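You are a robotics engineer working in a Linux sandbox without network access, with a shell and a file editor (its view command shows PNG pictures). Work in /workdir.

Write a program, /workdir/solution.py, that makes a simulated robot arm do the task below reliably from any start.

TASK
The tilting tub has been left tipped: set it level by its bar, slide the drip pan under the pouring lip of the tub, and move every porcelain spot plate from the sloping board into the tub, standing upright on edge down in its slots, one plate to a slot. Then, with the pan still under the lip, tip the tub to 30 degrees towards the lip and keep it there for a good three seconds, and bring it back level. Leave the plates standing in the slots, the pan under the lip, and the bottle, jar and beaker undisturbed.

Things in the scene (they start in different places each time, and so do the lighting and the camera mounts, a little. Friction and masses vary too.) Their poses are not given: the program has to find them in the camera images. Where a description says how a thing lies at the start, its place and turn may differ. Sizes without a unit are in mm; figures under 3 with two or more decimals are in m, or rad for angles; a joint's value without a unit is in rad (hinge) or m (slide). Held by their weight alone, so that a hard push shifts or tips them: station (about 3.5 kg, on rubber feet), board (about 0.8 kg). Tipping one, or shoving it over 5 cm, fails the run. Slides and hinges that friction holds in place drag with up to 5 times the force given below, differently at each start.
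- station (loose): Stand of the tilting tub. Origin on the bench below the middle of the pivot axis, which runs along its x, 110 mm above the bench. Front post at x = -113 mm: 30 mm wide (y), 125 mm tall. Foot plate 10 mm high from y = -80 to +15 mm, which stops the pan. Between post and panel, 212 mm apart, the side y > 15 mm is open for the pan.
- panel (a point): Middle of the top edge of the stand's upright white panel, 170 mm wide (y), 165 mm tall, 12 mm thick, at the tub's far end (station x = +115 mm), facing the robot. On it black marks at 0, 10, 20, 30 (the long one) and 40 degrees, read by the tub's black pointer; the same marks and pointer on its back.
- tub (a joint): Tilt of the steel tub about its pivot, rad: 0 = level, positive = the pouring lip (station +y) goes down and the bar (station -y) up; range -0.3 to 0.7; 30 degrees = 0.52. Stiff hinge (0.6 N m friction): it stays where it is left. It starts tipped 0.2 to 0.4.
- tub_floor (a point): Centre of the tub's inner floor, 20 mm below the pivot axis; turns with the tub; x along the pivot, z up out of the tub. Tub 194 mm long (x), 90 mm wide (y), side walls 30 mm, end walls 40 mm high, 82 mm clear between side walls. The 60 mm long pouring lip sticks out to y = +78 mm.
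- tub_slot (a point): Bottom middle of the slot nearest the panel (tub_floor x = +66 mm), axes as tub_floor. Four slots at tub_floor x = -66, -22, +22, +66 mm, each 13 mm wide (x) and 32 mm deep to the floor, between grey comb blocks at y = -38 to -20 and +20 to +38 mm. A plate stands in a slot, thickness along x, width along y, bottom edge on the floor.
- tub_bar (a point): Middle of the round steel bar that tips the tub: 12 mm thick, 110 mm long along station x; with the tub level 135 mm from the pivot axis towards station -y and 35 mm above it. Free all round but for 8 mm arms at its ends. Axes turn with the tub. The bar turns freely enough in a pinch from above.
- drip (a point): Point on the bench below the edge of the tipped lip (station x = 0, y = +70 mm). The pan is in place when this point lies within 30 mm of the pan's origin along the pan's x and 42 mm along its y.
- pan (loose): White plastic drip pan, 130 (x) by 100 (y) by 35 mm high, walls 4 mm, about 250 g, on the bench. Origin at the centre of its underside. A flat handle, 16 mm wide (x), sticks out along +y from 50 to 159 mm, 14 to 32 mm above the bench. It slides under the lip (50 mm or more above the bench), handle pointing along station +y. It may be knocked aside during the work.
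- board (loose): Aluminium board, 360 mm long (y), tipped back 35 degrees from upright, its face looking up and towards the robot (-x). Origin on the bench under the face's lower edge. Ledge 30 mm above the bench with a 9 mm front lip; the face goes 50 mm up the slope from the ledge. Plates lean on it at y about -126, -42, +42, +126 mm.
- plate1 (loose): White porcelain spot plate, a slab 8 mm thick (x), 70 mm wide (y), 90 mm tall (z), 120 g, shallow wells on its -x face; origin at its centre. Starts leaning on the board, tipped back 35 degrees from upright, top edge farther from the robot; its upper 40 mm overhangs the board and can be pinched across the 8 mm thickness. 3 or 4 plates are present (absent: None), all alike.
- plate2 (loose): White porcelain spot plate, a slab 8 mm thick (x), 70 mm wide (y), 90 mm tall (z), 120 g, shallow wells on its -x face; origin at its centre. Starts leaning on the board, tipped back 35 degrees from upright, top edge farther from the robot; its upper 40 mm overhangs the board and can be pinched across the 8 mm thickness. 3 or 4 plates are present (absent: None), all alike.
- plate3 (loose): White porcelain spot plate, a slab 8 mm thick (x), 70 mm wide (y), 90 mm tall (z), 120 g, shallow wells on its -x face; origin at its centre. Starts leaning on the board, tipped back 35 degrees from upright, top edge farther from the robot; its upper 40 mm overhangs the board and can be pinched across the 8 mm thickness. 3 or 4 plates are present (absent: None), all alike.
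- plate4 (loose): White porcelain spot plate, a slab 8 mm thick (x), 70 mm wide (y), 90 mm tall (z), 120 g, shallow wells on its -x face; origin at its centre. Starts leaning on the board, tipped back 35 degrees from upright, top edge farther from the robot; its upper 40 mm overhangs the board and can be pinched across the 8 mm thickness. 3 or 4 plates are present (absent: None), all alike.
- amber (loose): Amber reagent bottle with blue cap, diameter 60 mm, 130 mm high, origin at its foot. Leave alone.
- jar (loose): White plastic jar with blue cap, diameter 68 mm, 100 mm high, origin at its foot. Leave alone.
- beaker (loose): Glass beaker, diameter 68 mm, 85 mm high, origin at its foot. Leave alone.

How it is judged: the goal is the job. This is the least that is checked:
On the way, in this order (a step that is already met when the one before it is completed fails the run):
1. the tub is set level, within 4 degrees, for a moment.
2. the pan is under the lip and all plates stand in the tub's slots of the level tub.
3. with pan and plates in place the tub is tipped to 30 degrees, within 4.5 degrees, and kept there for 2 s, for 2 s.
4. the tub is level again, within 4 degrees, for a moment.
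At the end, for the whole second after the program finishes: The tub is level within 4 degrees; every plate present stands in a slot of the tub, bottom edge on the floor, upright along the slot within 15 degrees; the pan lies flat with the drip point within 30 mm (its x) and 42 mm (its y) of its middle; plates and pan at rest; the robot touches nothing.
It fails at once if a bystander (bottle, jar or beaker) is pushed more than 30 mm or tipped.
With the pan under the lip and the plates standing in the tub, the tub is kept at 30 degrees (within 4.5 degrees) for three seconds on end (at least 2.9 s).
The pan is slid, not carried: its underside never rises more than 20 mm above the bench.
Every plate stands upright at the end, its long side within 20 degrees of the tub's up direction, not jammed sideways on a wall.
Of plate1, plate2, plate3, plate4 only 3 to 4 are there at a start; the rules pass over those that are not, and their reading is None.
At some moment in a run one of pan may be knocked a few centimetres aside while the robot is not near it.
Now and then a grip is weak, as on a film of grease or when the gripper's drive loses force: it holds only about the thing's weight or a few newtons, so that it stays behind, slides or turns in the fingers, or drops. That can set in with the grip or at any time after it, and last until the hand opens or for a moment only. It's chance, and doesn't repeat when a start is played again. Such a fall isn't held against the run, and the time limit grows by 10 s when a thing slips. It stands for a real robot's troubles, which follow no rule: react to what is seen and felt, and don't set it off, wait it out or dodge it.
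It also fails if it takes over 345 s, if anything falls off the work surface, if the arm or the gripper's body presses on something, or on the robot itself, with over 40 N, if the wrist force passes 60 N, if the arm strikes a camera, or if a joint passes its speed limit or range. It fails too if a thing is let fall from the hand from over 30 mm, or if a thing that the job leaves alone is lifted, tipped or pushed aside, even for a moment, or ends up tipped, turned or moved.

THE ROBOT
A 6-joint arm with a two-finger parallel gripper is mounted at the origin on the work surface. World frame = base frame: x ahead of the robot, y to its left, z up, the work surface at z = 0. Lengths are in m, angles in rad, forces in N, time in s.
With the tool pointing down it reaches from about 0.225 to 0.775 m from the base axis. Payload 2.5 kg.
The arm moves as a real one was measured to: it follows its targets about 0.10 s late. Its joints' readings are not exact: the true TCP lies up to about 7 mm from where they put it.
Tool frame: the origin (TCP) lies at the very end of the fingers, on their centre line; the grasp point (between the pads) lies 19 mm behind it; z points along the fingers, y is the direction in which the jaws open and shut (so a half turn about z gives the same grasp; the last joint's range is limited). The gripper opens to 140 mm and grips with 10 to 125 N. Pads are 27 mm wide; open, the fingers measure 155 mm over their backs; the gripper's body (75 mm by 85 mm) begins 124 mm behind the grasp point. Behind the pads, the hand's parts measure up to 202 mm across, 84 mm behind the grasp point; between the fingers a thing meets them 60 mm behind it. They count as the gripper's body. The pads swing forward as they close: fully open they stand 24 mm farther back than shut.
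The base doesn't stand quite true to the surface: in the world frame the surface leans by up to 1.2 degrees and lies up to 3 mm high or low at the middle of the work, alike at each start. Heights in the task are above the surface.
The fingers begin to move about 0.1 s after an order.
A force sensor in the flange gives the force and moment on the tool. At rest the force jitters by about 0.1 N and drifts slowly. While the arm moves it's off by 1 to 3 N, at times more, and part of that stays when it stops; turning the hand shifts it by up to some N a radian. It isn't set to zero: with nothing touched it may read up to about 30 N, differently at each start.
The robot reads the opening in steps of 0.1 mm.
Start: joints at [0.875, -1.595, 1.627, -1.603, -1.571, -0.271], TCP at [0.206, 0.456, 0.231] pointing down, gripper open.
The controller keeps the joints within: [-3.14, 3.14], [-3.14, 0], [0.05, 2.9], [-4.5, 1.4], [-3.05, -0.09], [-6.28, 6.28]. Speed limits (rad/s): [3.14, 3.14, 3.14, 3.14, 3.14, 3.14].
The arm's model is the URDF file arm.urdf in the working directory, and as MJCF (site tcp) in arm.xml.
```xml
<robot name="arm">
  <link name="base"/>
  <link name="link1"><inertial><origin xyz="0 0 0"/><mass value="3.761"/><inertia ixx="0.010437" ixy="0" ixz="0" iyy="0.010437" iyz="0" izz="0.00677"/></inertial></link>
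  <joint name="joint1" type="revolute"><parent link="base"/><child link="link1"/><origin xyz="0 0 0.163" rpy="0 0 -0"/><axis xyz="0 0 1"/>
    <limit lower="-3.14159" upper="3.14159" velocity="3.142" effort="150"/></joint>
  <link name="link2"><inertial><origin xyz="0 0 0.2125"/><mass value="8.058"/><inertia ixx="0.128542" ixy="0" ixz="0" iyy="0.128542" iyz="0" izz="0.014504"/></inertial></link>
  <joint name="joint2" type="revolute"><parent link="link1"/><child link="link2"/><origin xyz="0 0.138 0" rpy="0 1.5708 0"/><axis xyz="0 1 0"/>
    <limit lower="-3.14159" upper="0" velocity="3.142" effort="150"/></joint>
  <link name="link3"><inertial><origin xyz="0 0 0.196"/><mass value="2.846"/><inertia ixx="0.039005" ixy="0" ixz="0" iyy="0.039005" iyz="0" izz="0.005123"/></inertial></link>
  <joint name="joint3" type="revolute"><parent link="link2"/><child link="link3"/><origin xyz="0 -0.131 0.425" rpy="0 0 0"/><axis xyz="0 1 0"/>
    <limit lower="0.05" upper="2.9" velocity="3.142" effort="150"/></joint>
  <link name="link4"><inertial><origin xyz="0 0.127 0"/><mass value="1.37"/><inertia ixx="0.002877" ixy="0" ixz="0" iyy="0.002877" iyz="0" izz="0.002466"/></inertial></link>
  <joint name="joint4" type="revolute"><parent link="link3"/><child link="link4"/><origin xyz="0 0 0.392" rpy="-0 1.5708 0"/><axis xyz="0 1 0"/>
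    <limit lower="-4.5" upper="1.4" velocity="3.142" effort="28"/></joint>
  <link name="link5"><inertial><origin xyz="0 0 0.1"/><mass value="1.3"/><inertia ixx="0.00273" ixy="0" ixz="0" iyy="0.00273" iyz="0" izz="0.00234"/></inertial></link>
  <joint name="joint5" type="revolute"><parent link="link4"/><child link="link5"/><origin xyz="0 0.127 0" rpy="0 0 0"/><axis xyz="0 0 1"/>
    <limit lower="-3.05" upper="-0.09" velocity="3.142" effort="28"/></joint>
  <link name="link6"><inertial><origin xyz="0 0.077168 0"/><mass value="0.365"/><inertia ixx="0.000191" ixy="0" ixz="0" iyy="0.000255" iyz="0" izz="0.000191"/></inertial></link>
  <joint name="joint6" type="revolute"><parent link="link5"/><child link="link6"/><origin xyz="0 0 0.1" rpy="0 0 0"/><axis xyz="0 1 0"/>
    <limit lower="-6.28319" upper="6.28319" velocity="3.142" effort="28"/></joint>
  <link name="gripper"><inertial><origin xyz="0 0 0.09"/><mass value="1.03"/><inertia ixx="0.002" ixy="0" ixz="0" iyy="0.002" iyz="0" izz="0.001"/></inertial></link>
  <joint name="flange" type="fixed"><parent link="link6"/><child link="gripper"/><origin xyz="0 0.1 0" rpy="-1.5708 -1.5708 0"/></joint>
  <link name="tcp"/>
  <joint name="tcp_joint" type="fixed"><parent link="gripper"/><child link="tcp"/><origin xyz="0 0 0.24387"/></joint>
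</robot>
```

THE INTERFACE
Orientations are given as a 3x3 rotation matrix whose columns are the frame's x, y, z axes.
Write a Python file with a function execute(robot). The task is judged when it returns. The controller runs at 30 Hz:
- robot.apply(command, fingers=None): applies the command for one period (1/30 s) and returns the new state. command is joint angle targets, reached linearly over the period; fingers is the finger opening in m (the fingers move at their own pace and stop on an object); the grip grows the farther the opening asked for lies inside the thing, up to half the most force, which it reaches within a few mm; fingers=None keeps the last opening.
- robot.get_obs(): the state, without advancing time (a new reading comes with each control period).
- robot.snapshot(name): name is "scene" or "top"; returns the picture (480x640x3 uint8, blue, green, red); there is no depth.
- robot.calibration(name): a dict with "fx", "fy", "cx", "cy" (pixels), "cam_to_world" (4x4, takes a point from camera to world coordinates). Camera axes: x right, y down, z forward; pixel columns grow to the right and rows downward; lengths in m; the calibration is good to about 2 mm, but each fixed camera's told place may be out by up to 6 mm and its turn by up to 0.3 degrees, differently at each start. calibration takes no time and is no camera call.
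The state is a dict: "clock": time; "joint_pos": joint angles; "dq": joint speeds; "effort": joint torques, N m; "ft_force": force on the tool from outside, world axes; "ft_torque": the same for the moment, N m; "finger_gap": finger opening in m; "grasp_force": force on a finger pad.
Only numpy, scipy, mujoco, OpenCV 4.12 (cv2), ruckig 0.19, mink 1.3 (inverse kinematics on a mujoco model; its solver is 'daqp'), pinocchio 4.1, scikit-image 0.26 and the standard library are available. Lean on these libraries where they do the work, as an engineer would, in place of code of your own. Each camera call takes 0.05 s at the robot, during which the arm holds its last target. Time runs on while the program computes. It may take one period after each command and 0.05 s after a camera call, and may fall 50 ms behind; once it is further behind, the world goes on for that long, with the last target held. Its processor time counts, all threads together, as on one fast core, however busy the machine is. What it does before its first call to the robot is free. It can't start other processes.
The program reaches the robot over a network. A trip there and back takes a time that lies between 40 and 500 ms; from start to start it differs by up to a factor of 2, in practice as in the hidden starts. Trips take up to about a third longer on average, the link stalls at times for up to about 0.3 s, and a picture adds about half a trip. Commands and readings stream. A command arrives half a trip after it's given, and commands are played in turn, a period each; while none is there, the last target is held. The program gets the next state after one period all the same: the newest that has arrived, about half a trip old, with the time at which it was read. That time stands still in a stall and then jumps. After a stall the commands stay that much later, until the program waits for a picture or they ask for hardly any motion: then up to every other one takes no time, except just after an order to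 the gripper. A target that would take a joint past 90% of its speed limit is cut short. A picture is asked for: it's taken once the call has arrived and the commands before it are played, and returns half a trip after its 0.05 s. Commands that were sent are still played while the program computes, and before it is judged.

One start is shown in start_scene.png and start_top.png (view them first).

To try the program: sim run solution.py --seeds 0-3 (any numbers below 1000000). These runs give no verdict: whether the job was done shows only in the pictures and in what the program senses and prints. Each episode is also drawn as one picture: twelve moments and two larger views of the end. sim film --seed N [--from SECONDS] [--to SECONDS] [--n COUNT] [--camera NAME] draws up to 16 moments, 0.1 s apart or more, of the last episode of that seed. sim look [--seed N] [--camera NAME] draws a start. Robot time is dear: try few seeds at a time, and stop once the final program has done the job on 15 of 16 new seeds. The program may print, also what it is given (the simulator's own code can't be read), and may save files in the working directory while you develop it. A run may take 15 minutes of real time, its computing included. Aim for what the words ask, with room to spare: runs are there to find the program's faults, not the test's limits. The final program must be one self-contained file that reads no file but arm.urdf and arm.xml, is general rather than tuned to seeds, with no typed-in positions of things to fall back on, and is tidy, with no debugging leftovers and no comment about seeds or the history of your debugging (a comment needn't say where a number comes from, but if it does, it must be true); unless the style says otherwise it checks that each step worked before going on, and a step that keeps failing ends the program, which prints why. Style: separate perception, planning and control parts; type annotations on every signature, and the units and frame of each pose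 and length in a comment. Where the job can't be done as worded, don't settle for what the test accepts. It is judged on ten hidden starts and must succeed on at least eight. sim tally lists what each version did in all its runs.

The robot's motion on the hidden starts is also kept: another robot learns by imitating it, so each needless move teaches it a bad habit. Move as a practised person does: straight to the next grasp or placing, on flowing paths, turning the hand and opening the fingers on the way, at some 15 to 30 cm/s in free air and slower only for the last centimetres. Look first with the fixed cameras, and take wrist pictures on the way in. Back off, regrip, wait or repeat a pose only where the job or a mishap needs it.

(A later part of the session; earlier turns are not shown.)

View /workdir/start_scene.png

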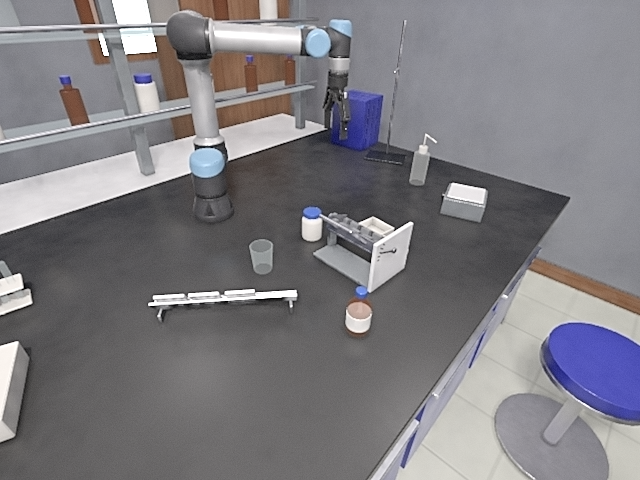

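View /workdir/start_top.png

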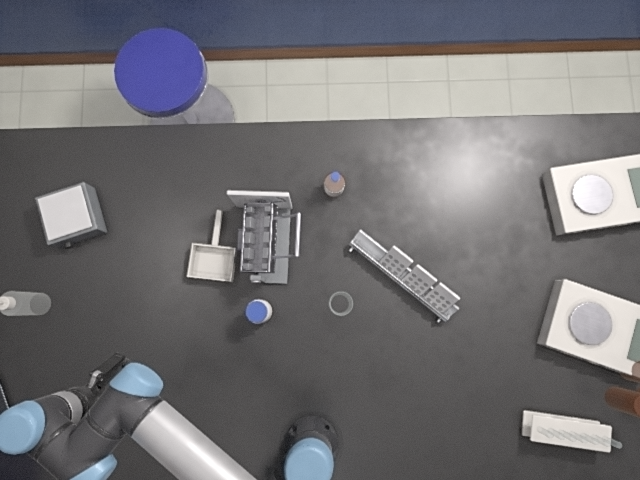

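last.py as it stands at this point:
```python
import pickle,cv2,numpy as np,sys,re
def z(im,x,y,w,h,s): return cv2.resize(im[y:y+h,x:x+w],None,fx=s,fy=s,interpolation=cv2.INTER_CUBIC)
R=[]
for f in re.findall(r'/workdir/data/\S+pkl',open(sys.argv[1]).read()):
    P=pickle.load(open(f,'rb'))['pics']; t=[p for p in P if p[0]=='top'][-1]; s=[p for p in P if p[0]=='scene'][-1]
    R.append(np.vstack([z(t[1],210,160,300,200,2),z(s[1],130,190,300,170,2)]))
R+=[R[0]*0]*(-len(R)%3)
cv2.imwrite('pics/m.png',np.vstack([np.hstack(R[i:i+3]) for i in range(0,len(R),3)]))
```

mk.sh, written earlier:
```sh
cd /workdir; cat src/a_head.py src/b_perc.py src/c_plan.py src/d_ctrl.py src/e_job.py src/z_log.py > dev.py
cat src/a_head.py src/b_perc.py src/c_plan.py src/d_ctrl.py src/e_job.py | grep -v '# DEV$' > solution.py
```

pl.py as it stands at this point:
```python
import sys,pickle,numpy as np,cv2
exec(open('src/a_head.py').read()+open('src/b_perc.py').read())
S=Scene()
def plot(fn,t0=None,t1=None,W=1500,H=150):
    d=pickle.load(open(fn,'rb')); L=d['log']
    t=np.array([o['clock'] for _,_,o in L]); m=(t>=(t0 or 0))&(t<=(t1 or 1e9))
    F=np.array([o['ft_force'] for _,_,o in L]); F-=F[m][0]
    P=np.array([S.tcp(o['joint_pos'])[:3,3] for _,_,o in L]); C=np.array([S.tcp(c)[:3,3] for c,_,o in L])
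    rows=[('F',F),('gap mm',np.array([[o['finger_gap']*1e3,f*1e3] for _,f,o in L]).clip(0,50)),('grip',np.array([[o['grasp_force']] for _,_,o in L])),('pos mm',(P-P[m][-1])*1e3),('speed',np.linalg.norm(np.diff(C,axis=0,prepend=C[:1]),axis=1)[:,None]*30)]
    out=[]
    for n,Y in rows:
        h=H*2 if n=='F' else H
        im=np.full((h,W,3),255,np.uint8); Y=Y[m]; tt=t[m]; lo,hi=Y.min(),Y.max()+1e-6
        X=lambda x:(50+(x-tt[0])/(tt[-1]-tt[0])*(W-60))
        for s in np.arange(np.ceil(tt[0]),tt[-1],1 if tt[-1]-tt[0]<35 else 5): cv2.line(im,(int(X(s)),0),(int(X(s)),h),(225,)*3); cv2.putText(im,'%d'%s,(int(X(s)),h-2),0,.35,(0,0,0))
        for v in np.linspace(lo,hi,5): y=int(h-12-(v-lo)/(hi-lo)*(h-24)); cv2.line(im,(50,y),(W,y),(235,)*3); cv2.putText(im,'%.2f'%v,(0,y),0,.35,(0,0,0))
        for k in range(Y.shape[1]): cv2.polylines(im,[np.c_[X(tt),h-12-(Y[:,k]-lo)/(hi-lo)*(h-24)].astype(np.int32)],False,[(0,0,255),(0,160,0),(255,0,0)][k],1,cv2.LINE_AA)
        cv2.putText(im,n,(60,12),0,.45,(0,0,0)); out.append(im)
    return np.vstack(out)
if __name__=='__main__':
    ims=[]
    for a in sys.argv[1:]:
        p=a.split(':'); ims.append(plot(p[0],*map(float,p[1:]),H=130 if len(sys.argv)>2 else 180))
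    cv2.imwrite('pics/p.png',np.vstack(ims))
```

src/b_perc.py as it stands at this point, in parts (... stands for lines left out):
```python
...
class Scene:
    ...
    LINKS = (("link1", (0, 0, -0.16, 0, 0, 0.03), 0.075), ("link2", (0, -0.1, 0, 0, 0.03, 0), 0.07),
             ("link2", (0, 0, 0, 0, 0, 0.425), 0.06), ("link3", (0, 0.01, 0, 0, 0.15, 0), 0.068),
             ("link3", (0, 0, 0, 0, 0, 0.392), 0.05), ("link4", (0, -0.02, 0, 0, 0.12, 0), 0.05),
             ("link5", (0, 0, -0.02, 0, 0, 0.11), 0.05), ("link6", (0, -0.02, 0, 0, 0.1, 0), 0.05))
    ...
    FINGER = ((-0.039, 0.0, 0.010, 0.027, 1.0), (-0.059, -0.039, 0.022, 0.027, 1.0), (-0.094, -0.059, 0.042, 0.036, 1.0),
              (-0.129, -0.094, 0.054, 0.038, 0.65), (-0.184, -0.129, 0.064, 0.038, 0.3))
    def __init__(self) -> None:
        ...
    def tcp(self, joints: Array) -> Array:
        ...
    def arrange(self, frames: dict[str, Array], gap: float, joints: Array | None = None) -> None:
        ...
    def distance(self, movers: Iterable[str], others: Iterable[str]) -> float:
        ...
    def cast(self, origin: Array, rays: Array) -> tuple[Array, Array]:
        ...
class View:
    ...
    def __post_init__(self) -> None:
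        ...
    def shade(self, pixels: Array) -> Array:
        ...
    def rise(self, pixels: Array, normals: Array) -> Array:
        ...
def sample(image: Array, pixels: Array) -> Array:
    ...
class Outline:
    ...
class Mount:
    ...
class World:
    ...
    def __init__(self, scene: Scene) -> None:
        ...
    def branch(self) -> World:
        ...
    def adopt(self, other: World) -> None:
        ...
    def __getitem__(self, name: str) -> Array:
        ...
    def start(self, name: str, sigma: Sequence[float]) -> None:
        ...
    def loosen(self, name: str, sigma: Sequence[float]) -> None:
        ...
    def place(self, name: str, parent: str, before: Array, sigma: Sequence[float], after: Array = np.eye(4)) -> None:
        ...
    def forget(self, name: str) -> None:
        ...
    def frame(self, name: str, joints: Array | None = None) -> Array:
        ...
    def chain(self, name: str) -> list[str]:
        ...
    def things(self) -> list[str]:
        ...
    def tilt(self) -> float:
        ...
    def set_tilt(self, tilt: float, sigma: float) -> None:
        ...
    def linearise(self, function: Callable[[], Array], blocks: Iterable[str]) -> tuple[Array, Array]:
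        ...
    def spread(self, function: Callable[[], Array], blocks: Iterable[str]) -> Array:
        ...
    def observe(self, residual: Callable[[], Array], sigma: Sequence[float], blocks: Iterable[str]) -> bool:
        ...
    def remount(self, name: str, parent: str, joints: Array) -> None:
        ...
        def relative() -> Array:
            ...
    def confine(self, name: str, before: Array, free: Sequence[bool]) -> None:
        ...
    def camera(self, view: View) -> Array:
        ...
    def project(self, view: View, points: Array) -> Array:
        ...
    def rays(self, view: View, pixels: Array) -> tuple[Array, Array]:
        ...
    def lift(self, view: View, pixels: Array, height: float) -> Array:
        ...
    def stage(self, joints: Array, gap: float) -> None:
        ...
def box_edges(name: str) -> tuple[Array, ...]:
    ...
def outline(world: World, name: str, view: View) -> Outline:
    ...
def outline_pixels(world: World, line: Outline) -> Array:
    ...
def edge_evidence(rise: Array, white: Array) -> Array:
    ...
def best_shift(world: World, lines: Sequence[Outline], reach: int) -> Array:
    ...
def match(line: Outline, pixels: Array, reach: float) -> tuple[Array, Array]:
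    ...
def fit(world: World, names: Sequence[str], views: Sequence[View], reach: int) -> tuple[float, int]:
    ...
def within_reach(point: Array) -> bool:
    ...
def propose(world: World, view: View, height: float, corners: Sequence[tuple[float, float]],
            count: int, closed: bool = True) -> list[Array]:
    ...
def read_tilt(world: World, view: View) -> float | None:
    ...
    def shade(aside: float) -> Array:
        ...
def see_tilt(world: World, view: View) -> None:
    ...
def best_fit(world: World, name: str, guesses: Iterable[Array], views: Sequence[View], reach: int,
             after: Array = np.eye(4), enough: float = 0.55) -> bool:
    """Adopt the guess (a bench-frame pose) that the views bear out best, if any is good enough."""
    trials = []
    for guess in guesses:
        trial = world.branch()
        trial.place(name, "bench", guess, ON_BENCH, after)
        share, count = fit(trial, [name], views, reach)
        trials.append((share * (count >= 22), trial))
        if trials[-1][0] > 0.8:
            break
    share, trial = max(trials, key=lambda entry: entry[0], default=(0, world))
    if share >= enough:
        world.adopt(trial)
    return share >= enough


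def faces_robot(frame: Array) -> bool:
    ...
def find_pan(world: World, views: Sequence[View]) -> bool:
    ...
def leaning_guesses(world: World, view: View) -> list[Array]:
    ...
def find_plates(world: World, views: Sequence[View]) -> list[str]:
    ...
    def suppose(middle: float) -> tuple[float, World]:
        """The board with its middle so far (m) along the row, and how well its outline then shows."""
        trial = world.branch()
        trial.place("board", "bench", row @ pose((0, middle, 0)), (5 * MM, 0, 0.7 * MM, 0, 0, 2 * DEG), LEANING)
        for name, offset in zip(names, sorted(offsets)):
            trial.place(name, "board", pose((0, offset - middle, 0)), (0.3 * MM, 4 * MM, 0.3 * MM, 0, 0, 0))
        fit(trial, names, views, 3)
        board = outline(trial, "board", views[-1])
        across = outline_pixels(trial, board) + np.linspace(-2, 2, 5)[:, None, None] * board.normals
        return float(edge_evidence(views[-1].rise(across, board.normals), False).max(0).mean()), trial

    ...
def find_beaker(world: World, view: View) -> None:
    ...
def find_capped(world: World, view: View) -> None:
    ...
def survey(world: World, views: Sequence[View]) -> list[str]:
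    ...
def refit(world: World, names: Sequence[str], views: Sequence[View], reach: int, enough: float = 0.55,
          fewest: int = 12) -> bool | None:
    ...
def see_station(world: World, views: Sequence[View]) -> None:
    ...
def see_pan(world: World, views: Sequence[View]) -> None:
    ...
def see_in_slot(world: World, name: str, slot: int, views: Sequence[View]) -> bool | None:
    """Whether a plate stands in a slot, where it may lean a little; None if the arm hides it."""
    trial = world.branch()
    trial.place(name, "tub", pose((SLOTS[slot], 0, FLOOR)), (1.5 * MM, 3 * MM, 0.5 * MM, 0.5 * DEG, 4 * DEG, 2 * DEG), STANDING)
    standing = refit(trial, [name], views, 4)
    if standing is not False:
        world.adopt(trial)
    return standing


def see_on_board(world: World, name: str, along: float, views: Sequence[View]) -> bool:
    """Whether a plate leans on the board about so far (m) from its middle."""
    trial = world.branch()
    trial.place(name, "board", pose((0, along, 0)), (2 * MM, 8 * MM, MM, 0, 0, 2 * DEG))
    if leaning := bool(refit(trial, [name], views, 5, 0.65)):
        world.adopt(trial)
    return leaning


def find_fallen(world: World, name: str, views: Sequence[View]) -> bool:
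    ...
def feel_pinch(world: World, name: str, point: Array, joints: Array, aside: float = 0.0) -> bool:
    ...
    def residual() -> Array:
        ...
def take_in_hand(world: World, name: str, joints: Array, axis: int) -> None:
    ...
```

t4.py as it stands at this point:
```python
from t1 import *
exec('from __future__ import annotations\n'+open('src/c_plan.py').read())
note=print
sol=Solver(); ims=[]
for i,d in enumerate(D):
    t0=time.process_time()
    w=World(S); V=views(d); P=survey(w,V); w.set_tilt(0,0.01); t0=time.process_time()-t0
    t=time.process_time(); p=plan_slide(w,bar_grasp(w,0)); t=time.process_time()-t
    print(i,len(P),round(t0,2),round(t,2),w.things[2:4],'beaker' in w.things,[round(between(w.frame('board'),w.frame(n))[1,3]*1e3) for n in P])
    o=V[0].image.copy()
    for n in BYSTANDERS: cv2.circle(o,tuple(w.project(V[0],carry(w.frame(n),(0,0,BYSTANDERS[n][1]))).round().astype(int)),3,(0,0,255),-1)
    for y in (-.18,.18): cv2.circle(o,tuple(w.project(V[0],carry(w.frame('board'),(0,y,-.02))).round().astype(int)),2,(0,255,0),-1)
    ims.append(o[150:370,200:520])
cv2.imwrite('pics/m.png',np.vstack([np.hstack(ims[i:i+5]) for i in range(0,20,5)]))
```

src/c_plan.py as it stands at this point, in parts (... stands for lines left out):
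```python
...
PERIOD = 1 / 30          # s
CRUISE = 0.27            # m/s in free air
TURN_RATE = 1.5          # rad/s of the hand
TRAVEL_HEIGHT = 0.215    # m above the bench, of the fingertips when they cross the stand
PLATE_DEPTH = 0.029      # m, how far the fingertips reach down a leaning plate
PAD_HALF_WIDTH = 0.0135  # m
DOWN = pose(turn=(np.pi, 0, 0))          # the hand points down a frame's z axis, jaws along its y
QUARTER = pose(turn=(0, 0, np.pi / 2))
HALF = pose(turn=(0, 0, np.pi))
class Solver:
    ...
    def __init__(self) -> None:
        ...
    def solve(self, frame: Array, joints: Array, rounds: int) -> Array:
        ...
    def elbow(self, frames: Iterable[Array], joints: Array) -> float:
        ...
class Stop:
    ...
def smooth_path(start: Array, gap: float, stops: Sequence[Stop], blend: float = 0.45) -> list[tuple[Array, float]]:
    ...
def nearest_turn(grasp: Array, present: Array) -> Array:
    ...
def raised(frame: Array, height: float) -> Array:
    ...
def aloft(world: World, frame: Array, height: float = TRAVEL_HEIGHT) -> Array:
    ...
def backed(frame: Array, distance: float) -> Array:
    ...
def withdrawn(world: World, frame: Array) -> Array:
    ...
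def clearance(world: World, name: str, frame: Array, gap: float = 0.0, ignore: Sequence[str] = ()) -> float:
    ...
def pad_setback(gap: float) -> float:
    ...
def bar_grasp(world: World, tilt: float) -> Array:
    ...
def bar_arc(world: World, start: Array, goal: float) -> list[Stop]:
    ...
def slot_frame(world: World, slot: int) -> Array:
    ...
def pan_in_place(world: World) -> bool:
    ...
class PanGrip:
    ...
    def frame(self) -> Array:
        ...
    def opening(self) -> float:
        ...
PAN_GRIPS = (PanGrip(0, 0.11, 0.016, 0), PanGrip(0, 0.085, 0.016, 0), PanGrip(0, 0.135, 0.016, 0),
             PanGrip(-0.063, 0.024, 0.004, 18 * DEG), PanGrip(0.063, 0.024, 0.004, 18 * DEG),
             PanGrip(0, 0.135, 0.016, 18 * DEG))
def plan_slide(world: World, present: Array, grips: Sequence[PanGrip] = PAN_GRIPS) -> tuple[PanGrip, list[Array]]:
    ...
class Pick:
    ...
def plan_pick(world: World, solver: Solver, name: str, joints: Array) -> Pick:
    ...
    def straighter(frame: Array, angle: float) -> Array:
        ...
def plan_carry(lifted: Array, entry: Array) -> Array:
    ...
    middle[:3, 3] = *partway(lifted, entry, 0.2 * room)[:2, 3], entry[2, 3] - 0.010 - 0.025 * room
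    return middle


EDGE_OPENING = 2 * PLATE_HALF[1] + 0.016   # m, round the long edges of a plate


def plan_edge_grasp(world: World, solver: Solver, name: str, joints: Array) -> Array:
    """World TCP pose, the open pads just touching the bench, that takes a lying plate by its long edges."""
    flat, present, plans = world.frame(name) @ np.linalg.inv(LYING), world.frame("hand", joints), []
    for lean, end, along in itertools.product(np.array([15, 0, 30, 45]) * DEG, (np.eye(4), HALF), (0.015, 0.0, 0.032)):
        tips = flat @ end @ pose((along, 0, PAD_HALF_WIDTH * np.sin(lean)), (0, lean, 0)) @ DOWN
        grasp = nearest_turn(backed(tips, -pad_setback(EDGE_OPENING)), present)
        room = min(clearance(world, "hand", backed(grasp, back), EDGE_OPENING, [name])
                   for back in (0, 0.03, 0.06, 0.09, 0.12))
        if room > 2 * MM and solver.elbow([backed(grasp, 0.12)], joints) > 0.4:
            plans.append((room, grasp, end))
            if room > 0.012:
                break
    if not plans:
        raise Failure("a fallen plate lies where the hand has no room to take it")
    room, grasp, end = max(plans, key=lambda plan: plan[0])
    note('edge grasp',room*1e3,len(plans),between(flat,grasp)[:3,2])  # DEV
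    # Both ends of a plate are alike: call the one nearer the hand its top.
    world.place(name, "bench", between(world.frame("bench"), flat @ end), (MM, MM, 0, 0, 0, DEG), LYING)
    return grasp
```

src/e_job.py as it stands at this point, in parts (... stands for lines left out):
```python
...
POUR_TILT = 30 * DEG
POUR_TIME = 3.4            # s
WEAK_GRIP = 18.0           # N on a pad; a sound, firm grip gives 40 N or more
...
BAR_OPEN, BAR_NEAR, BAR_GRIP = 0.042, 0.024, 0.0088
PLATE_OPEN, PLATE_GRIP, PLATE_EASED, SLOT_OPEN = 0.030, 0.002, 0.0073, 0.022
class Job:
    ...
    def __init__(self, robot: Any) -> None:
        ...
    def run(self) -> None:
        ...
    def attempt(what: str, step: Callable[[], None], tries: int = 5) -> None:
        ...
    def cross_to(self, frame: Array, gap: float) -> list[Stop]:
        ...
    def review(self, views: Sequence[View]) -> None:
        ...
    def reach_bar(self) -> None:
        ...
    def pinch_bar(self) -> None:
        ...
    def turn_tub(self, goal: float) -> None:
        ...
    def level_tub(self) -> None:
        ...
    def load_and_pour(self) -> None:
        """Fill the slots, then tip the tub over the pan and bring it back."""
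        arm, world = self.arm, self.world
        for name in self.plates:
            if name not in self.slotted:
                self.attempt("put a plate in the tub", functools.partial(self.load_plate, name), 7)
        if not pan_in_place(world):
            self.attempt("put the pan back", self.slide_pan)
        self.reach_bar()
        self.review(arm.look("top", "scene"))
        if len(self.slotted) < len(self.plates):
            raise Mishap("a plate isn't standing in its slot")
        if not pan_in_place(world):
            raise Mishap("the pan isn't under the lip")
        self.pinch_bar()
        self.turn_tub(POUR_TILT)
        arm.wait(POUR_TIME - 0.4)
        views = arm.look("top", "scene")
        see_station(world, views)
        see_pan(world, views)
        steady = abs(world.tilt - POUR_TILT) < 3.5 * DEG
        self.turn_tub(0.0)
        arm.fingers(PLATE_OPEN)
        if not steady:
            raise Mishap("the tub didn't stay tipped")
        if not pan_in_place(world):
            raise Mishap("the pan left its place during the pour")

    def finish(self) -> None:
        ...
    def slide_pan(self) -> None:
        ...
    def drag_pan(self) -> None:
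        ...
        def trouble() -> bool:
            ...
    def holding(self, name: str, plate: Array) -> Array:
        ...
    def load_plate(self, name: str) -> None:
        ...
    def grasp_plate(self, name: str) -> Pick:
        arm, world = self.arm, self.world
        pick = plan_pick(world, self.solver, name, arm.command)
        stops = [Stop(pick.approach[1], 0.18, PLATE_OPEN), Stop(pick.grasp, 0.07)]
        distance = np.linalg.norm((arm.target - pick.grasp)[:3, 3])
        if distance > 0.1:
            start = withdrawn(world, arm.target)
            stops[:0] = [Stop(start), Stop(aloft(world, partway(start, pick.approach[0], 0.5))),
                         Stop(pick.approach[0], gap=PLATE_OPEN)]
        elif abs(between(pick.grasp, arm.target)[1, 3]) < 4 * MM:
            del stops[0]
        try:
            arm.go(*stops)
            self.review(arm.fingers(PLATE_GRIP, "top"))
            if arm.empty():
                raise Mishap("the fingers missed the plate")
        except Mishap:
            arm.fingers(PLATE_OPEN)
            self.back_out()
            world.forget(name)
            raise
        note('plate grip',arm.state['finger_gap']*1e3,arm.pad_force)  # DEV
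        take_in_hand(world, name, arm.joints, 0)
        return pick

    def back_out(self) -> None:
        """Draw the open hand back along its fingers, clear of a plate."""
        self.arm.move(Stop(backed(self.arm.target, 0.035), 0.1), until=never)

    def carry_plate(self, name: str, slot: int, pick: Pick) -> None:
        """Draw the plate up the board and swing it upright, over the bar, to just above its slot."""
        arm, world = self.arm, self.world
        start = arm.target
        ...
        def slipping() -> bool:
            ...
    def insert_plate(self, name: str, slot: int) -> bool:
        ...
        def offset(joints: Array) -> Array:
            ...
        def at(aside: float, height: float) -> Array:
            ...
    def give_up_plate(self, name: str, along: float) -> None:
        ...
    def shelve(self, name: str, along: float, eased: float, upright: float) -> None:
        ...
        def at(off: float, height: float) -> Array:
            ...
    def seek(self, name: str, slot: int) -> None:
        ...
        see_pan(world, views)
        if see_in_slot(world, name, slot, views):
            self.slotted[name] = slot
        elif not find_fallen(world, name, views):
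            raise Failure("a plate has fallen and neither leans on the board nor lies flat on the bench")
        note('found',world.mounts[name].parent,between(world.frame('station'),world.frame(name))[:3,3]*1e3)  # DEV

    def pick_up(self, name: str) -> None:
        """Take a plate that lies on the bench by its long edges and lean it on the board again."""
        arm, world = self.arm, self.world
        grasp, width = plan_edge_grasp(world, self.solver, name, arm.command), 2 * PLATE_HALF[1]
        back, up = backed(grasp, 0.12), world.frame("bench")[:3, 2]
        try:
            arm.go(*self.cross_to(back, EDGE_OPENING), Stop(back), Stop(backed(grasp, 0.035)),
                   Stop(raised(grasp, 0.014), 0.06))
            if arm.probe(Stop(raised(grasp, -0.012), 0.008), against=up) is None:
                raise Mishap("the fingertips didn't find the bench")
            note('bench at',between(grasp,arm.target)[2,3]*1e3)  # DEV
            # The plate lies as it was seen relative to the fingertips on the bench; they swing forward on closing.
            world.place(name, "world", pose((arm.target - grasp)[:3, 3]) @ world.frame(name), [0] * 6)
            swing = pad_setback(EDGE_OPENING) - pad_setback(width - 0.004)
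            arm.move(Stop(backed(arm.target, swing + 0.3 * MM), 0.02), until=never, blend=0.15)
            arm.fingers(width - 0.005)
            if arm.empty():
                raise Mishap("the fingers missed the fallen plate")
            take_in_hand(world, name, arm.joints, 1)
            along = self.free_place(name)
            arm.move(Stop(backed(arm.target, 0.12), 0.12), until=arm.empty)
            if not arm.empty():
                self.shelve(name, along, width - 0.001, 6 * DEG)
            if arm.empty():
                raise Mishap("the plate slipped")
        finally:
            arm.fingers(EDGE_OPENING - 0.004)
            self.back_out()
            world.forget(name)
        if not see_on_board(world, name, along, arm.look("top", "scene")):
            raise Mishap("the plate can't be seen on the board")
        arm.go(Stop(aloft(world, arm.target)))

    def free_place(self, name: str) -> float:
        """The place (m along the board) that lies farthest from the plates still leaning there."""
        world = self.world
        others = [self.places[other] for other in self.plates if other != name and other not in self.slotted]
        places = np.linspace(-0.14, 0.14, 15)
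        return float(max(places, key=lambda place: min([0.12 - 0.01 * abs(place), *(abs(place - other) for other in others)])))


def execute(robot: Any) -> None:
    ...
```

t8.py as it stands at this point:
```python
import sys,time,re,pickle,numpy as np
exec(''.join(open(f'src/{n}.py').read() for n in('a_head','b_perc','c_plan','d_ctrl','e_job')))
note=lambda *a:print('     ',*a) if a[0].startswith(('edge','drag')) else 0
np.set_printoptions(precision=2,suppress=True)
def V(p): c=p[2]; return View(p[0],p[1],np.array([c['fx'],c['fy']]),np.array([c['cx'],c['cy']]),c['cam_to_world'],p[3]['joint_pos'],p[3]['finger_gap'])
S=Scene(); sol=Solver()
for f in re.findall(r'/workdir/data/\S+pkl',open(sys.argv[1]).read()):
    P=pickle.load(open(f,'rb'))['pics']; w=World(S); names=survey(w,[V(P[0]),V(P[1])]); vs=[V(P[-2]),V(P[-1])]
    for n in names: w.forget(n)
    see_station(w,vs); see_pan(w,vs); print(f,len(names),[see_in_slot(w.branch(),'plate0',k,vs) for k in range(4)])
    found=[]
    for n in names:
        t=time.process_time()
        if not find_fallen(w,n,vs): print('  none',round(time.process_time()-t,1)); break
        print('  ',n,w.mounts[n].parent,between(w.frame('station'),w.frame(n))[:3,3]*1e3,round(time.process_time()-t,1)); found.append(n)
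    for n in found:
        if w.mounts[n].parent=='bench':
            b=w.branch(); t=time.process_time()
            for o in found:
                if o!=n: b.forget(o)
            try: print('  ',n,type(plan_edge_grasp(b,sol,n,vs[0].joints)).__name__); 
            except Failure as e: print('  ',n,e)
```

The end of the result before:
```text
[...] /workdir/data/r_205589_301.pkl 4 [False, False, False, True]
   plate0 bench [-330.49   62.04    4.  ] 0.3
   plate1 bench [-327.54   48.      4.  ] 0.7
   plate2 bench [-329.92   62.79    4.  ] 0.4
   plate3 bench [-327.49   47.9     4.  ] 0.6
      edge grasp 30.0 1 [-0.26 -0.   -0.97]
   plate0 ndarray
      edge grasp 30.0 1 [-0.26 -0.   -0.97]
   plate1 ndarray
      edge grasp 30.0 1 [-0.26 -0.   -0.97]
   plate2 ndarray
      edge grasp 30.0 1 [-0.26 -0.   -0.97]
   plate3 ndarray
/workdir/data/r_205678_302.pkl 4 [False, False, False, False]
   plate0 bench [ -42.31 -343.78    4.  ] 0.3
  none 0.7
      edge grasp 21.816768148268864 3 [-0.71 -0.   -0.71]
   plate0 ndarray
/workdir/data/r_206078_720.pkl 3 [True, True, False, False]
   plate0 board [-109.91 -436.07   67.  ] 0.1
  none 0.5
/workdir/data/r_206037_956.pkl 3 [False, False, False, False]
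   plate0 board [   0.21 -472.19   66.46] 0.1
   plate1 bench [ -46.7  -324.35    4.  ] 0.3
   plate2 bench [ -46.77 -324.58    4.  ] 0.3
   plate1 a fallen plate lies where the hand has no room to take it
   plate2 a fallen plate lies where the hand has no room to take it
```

```bash
cd /workdir; python - <<'E'
s=open('src/b_perc.py').read()
s=s.replace('''    standing = refit(trial, [name], views, 4)
    if standing is not False:
''','''    standing = refit(trial, [name], views, 4, 0.7)
    if np.any(np.abs(trial[name][[0, 1, 2, 4, 5]]) > (5 * MM, 9 * MM, 2 * MM, 11 * DEG, 6 * DEG)):
        standing = False
    if standing is not False:
''')
open('src/b_perc.py','w').write(s)
s=open('src/c_plan.py').read()
a=s.index('def plan_edge_grasp')
s=s[:a]+'''def can_come_down(world: World, solver: Solver, frame: Array, gap: float, name: str, joints: Array) -> bool:
    """Whether the hand, at a gap (m), can move in along its fingers to a world TCP pose at a plate."""
    return (all(clearance(world, "hand", backed(frame, back), gap, [name]) > 7 * MM for back in np.linspace(0, 0.12, 5))
            and solver.elbow([backed(frame, 0.12)], joints) > 0.4)


def plan_edge_grasp(world: World, solver: Solver, name: str, flat: Array, joints: Array) -> Array | None:
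    """World TCP pose, the open pads just touching the bench, that takes a plate by its long edges.

    The plate lies at the world pose flat @ LYING.
    """
    present = world.frame("hand", joints)
    for lean, end, along in itertools.product(np.array([15, 30, 45]) * DEG, (np.eye(4), HALF), (0.015, 0.0, 0.03)):
        tips = flat @ end @ pose((along, 0, PAD_HALF_WIDTH * np.sin(lean)), (0, lean, 0)) @ DOWN
        grasp = nearest_turn(backed(tips, -pad_setback(EDGE_OPENING)), present)
        if can_come_down(world, solver, grasp, EDGE_OPENING, name, joints):
            note('edge grasp',lean/DEG,along)  # DEV
            return grasp
    return None


def plan_drag(world: World, solver: Solver, name: str, flat: Array, joints: Array) -> tuple[Array, Array]:
    """World TCP poses from and to which shut fingers, pressing on a lying plate, draw it to where it can be taken."""
    present, steps = world.frame("hand", joints), np.linspace(0.2, 1, 5)
    presses = [nearest_turn(flat @ pose((x, y, 2 * PLATE_HALF[0] + PAD_HALF_WIDTH * np.sin(lean)), (0, 0, yaw))
                            @ pose(turn=(0, lean, 0)) @ pose((-PAD_HALF_WIDTH * bool(lean), 0, 0)) @ DOWN, present)
               for (x, y), lean, yaw in itertools.product(((0, 0), (0.02, 0), (-0.02, 0), (0, 0.015), (0, -0.015)),
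                                                          np.array([0, 20, 40]) * DEG, np.arange(8) * np.pi / 4)]
    presses = list(itertools.islice((p for p in presses if can_come_down(world, solver, p, 0.0, name, joints)), 12))
    for distance, bearing in itertools.product((0.04, 0.07, 0.11, 0.16), np.arange(12) * np.pi / 6):
        shifts = [pose(flat[:3, :3] @ (step * distance * np.array([np.cos(bearing), np.sin(bearing), 0]))) for step in steps]
        if (all(clearance(world, name, shift @ flat @ LYING) > step * 0.015 for shift, step in zip(shifts, steps))
                and within_reach((shifts[-1] @ flat)[:3, 3])
                and plan_edge_grasp(world, solver, name, shifts[-1] @ flat, joints) is not None):
            for press in presses:
                if all(can_come_down(world, solver, shift @ press, 0.0, name, joints) for shift in shifts):
                    note('drag',distance,bearing/DEG,press[:3,2])  # DEV
                    return press, shifts[-1] @ press
    raise Failure("a fallen plate lies where the hand can't get at it")


'''
s=s.replace("(x, y, 2 * PLATE_HALF[0] + PAD_HALF_WIDTH * np.sin(lean))","(x, y, 2 * PLATE_HALF[0])")
open('src/c_plan.py','w').write(s)
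s=open('src/e_job.py').read()
a=s.index('    def pick_up('); b=s.index('    def free_place')
s=s[:a]+'''    def touch_down(self, frame: Array, gap: float) -> None:
        """Come in along the fingers, at an opening (m), to about a world TCP pose, and rest on what is below."""
        arm, back = self.arm, backed(frame, 0.12)
        arm.go(*self.cross_to(back, gap), Stop(back), Stop(backed(frame, 0.04)), Stop(raised(frame, 0.012), 0.06))
        if arm.probe(Stop(raised(frame, -0.012), 0.007), against=self.world.frame("bench")[:3, 2]) is None:
            raise Mishap("the fingertips met nothing")
        note('touched at',(arm.target-frame)[2,3]*1e3)  # DEV

    def pick_up(self, name: str) -> None:
        """Take a plate that lies on the bench by its long edges and lean it on the board again."""
        arm, world, width = self.arm, self.world, 2 * PLATE_HALF[1]
        flat, along = world.frame(name) @ np.linalg.inv(LYING), self.free_place(name)
        grasp = plan_edge_grasp(world, self.solver, name, flat, arm.command)
        try:
            if grasp is None:
                start, end = plan_drag(world, self.solver, name, flat, arm.command)
                self.touch_down(start, 0.0)
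                arm.move(Stop(raised(arm.target, -0.5 * MM), 0.01), Stop(raised(end, (arm.target - start)[2, 3] - 0.5 * MM), 0.05),
                         until=arm.bump(25.0))
                raise Mishap("the fallen plate had to be drawn into the open first")
            self.touch_down(grasp, EDGE_OPENING)
            # Both ends of a plate are alike: the one that the hand leans to becomes its top.
            flat = flat @ HALF if flat[:3, 0] @ grasp[:3, 2] > 0 else flat
            world.place(name, "world", pose((arm.target - grasp)[:3, 3]) @ flat @ LYING, [0] * 6)
            swing = pad_setback(EDGE_OPENING) - pad_setback(width - 0.004)
            arm.move(Stop(backed(arm.target, swing + 0.3 * MM), 0.02), until=never, blend=0.15)
            arm.fingers(width - 0.005)
            take_in_hand(world, name, arm.joints, 1)
            note('edge grip',arm.pad_force)  # DEV
            if arm.move(Stop(backed(arm.target, 0.12), 0.12), until=arm.empty):
                self.shelve(name, along, width - 0.001, 6 * DEG)
            if arm.empty():
                raise Mishap("the fallen plate slipped")
        finally:
            arm.fingers(EDGE_OPENING - 0.004 if arm.gap > width / 2 else arm.gap)
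            self.back_out(0.09)
            world.forget(name)
        if not see_on_board(world, name, along, arm.look("top", "scene")):
            raise Mishap("the plate can't be seen on the board")

'''+s[b:]
s=s.replace('''    def back_out(self) -> None:
        """Draw the open hand back along its fingers, clear of a plate."""
        self.arm.move(Stop(backed(self.arm.target, 0.035), 0.1), until=never)''','''    def back_out(self, distance: float = 0.035) -> None:
        """Draw the hand back along its fingers by a distance (m), clear of a plate."""
        self.arm.move(Stop(backed(self.arm.target, distance), 0.15), until=never)''')
s=s.replace("        if distance > 0.1:\n","        if distance > 0.1 or arm.target[:3, 2] @ pick.grasp[:3, 2] < 0.9:\n")
s=s.replace('functools.partial(self.load_plate, name), 7)','functools.partial(self.load_plate, name), 8)')
open('src/e_job.py','w').write(s)
s=open('t8.py').read()
a=s.index("            try: print")
s=s[:a]+'''            flat=b.frame(n)@np.linalg.inv(LYING)
            try:
                if plan_edge_grasp(b,sol,n,flat,vs[0].joints) is None: print('  need drag'); plan_drag(b,sol,n,flat,vs[0].joints)
            except Failure as e: print('  ',n,e)
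            print('  ',n,round(time.process_time()-t,1))
'''
s=s.replace("if not find_fallen(w,n,vs)","if not find_fallen(w,n,vs) or any(np.linalg.norm((w.frame(n)-w.frame(o))[:3,3])<.03 for o in found)").replace("print('  none',round(time.process_time()-t,1)); break","w.forget(n); continue")
open('t8.py','w').write(s)
E
export OMP_NUM_THREADS=1 OPENBLAS_NUM_THREADS=1; python t8.py logs/drop1.txt
```

```text
/workdir/data/r_205573_305.pkl 4 [False, False, False, False]
   plate0 board [ -56.31 -375.61   66.97] 0.1
   plate1 bench [-108.14 -187.08    4.  ] 0.3
  need drag
      edge grasp 14.999999999999998 0.03
      drag 0.04 90.0 [ 0.34  0.08 -0.94]
   plate1 0.4
/workdir/data/r_205471_303.pkl 3 [False, False, False, False]
   plate0 bench [ -38.38 -217.09    4.  ] 0.3
  need drag
   plate0 a fallen plate lies where the hand can't get at it
   plate0 0.3
/workdir/data/r_205589_301.pkl 4 [False, False, False, False]
   plate0 bench [-330.49   62.04    4.  ] 0.3
      edge grasp 14.999999999999998 0.015
   plate0 0.0
/workdir/data/r_205678_302.pkl 4 [False, False, False, False]
   plate0 bench [ -42.31 -343.78    4.  ] 0.4
      edge grasp 45.0 0.03
   plate0 0.0
/workdir/data/r_206078_720.pkl 3 [True, False, False, False]
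   plate0 board [-109.91 -436.07   67.  ] 0.1
/workdir/data/r_206037_956.pkl 3 [False, False, False, False]
   plate0 board [   0.21 -472.19   66.46] 0.1
   plate1 bench [ -46.7  -324.35    4.  ] 0.3
  need drag
      edge grasp 14.999999999999998 0.03
      drag 0.07 150.0 [-0.    0.02 -1.  ]
   plate1 0.3
```

```bash
cd /workdir; python - <<'E'
s=open('src/b_perc.py').read()
a=s.index('''    trial = world.branch()
    trial.place(name, "tub"'''); b=s.index('def see_on_board')
s=s[:a]+'''    for lean in (0, -8 * DEG, 8 * DEG):
        trial = world.branch()
        trial.place(name, "tub", pose((SLOTS[slot] - lean * SLOT_DEPTH / 2, 0, FLOOR), (0, lean, 0)),
                    (1.5 * MM, 3 * MM, 0.5 * MM, 0.5 * DEG, 2.5 * DEG, 2 * DEG), STANDING)
        standing = refit(trial, [name], views, 2, 0.7)
        if standing is not False and np.all(np.abs(trial[name][:3]) < (4 * MM, 9 * MM, 2 * MM)):
            world.adopt(trial)
            return standing
    return False


'''+s[b:]
open('src/b_perc.py','w').write(s)
s=open('src/c_plan.py').read()
s=s.replace("(0.04, 0.07, 0.11, 0.16), np.arange(12) * np.pi / 6)","(0.04, 0.07, 0.11, 0.16, 0.22), np.arange(24) * np.pi / 12)")
s=s.replace('''        shifts = [pose(flat[:3, :3] @ (step * distance * np.array([np.cos(bearing), np.sin(bearing), 0]))) for step in steps]
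        if (all(clearance(world, name, shift @ flat @ LYING) > step * 0.015 for shift, step in zip(shifts, steps))
''','''        way = flat[:3, :3] @ (np.cos(bearing), np.sin(bearing), 0)
        shifts = [pose(step * way) for step in np.linspace(0.015, distance, 8)]
        if (all(clearance(world, name, shift @ flat @ LYING) > 5 * MM for shift in shifts)
''').replace('present, steps = world.frame("hand", joints), np.linspace(0.2, 1, 5)','present = world.frame("hand", joints)').replace("0.0, name, joints)), 12))","0.0, name, joints)), 30))")
open('src/c_plan.py','w').write(s)
E
sed -i "s/('edge','drag')/('edge','drag','  refit [plate0')/" t8.py
export OMP_NUM_THREADS=1 OPENBLAS_NUM_THREADS=1; python t8.py logs/drop1.txt
cat > src/x3.py <<'E'


_carry=Job.carry_plate
def carry_plate(j,name,slot,pick):
    arm=j.arm; send=arm.send; j.cnt=getattr(j,'cnt',0)+1; n=[0]
    if j.cnt==1:
        def s2(f=None,g=None,gap=None):
            n[0]+=1; send(f,0.0088 if n[0]>=AT else (g if gap is None else gap))
        arm.send=s2
    try: _carry(j,name,slot,pick)
    finally: arm.send=send
Job.carry_plate=carry_plate
def _exec(robot):
    j=Job(robot); j.level_tub(); j.arm.go(Stop(aloft(j.world,j.arm.target)))
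    try: j.attempt('plate',functools.partial(j.load_plate,j.plates[1]),8); print('Done')
    except Failure as e: print(e)
    j.arm.go(*j.cross_to(nearest_turn(j.lookout,j.arm.target),.03)); j.arm.look('top','scene')
AT=44
E
sh mk.sh; cat dev.py src/x3.py > dev2.py; sim run dev2.py --seeds 10-13 > logs/drop2.txt; grep -v -e 'pick plan' -e station -e "'pan'" -e 'pan at' logs/drop2.txt | cut -c1-140; python last.py logs/drop2.txt
```

View /workdir/pics/m.png

```text
/workdir/data/r_205573_305.pkl 4 [False, False, False, False]
   plate0 board [ -56.31 -375.61   66.97] 0.1
   plate1 bench [-108.14 -187.08    4.  ] 0.3
  need drag
      edge grasp 14.999999999999998 0.03
      drag 0.04 75.0 [ 0.    0.02 -1.  ]
   plate1 0.7
/workdir/data/r_205471_303.pkl 3 [False, False, False, False]
   plate0 bench [ -38.38 -217.09    4.  ] 0.3
  need drag
   plate0 a fallen plate lies where the hand can't get at it
   plate0 0.3
/workdir/data/r_205589_301.pkl 4 [False, False, False, False]
   plate0 bench [-330.49   62.04    4.  ] 0.3
      edge grasp 14.999999999999998 0.015
   plate0 0.0
/workdir/data/r_205678_302.pkl 4 [False, False, True, False]
   plate0 bench [ -42.31 -343.78    4.  ] 0.3
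      edge grasp 45.0 0.03
   plate0 0.0
/workdir/data/r_206078_720.pkl 3 [True, False, False, False]
   plate0 board [-109.91 -436.07   67.  ] 0.1
/workdir/data/r_206037_956.pkl 3 [False, False, False, False]
   plate0 board [   0.21 -472.19   66.46] 0.1
   plate1 bench [ -46.7  -324.35    4.  ] 0.3
  need drag
      edge grasp 14.999999999999998 0.03
      drag 0.07 330.0 [-0.    0.02 -1.  ]
   plate1 1.2
seed 10: ran (50.61 s, 1.48 s of it while the program computed)
  peaks (forces smoothed over 0.04 s; joint_speed as a share of its limit): {'wrist_N': 28.95, 'joint_speed': 0.67}
  printed:
    [6.8] bar aside 4.593 34.471
    [6.8] bar load [ 3.47 11.11  1.08]
    The bar slipped; taking it again.
    [10.9] bar aside 1.425 33.434
    [12.1] turned give -0.46 [-5.07 -1.6  10.81] 35.175
    [16.3] plate grip 5.418 62.309
    [18.0] carry stopped [ -52.66 -267.17  243.23] 0.04 0.197
    [18.7]   refit ['plate2'] ['top'] 0.029 20
    [19.1]   refit ['plate2'] ['top', 'scene'] 0.403 41
    [19.1] MISHAP
    Trying to plate: the plate slipped.
    [22.2]   refit ['plate2'] ['top', 'scene'] 0.028 35
    [22.2]   refit ['plate2'] ['top', 'scene'] 0.191 36
    [22.2]   refit ['plate2'] ['top', 'scene'] 0.028 35
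    [22.2] found bench [ -51.96 -139.71    4.  ]
    [22.2] edge grasp 45.0 0.0
    [29.1] touched at -0.59
    [30.1] edge grip 45.37
    [38.2]   refit ['plate2'] ['top', 'scene'] 1.0 40
    [41.2] plate grip 5.418 62.246
    [46.1] contact True 0.0 -0.003 [2.72 1.95 1.81] 15.468
    [46.4]   refit ['plate3', 'plate1', 'plate0'] ['top'] 0.845 86
    Done
    /workdir/data/r_208656_339.pkl
seed 11: ran (21.67 s, 1.56 s of it while the program computed)
  peaks (forces smoothed over 0.04 s; joint_speed as a share of its limit): {'wrist_N': 11.46, 'joint_speed': 0.48}
  printed:
    [6.9] bar aside 1.805 33.22
    [8.0] turned give 0.392 [-5.59 -1.08 10.3 ] 34.367
    [12.3] plate grip 5.547 62.445
    [14.1] carry stopped [  -9.   -291.9   236.09] 0.0 0.19
    [14.9]   refit ['plate1'] ['top'] 0.0 20
    [15.4]   refit ['plate1'] ['top', 'scene'] 0.146 38
    [15.4] MISHAP
    Trying to plate: the plate slipped.
    [18.9]   refit ['plate1'] ['top', 'scene'] 0.191 38
    [18.9]   refit ['plate1'] ['top', 'scene'] 0.304 38
    [18.9]   refit ['plate1'] ['top', 'scene'] 0.211 37
    a plate has fallen and neither leans on the board nor lies flat on the bench
    /workdir/data/r_208235_342.pkl
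seed 12: ran (40.78 s, 2.98 s of it while the program computed)
  peaks (forces smoothed over 0.04 s; joint_speed as a share of its limit): {'wrist_N': 17.48, 'joint_speed': 0.48}
  printed:
    [6.3] bar aside 7.347 33.372
    [7.5] turned give 0.251 [-5.21 -1.44 10.17] 34.761
    [11.9] plate grip 5.289 62.283
    [14.3] carry stopped [  -1.61 -292.63  239.13] 0.045 0.22
    [15.1]   refit ['plate2'] ['top'] 0.032 28
    [15.5]   refit ['plate2'] ['top', 'scene'] 0.36 44
    [15.5] MISHAP
    Trying to plate: the plate slipped.
    [18.6]   refit ['plate2'] ['top', 'scene'] 0.148 54
    [18.6]   refit ['plate2'] ['top', 'scene'] 0.217 38
    [18.6]   refit ['plate2'] ['top', 'scene'] 0.053 37
    [18.6] found bench [ -15.98 -121.07    4.  ]
    [18.6] edge grasp 45.0 0.015
    [25.0] touched at 2.196
    [25.7] edge grip 49.083
    [34.0]   refit ['plate2'] ['top', 'scene'] 0.557 30
    [34.0] MISHAP
    Trying to plate: the plate can't be seen on the board.
    [38.0]   refit ['plate2'] ['top', 'scene'] 0.129 54
    [38.0]   refit ['plate2'] ['top', 'scene'] 0.225 38
    [38.0]   refit ['plate2'] ['top', 'scene'] 0.053 37
    a plate has fallen and neither leans on the board nor lies flat on the bench
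    /workdir/data/r_208563_340.pkl
seed 13: stopped at 24.48 s: the force at the wrist passed 60 N (24.48 s, 1.14 s of it while the program computed)
  peaks (forces smoothed over 0.04 s; joint_speed as a share of its limit): {'wrist_N': 60.43, 'joint_speed': 0.58}
  printed:
    [6.0] bar aside 8.437 32.996
    [6.9] turned give 0.13 [-5.08 -0.94  9.79] 34.176
    [11.3] plate grip 5.289 61.956
    [13.1] carry stopped [ -61.09 -225.53  253.67] 0.0 0.182
    [14.1]   refit ['plate2'] ['top'] 0.155 21
    [14.6]   refit ['plate2'] ['top', 'scene'] 0.364 48
    [15.0] MISHAP
    Trying to plate: the plate slipped.
    [18.1]   refit ['plate2'] ['top', 'scene'] 0.166 54
    [18.1]   refit ['plate2'] ['top', 'scene'] 0.111 54
    [18.1]   refit ['plate2'] ['top', 'scene'] 0.026 37
    [18.1] found bench [-183.05 -111.07    4.  ]
    [18.1] edge grasp 15.0 0.03
    [24.4] touched at 1.27
seed 10 drawn, picture: /workdir/pics/film_50_10.png
seed 11 drawn, picture: /workdir/pics/film_50_11.png
seed 12 drawn, picture: /workdir/pics/film_50_12.png
seed 13 drawn, picture: /workdir/pics/film_50_13.png
4 run
```

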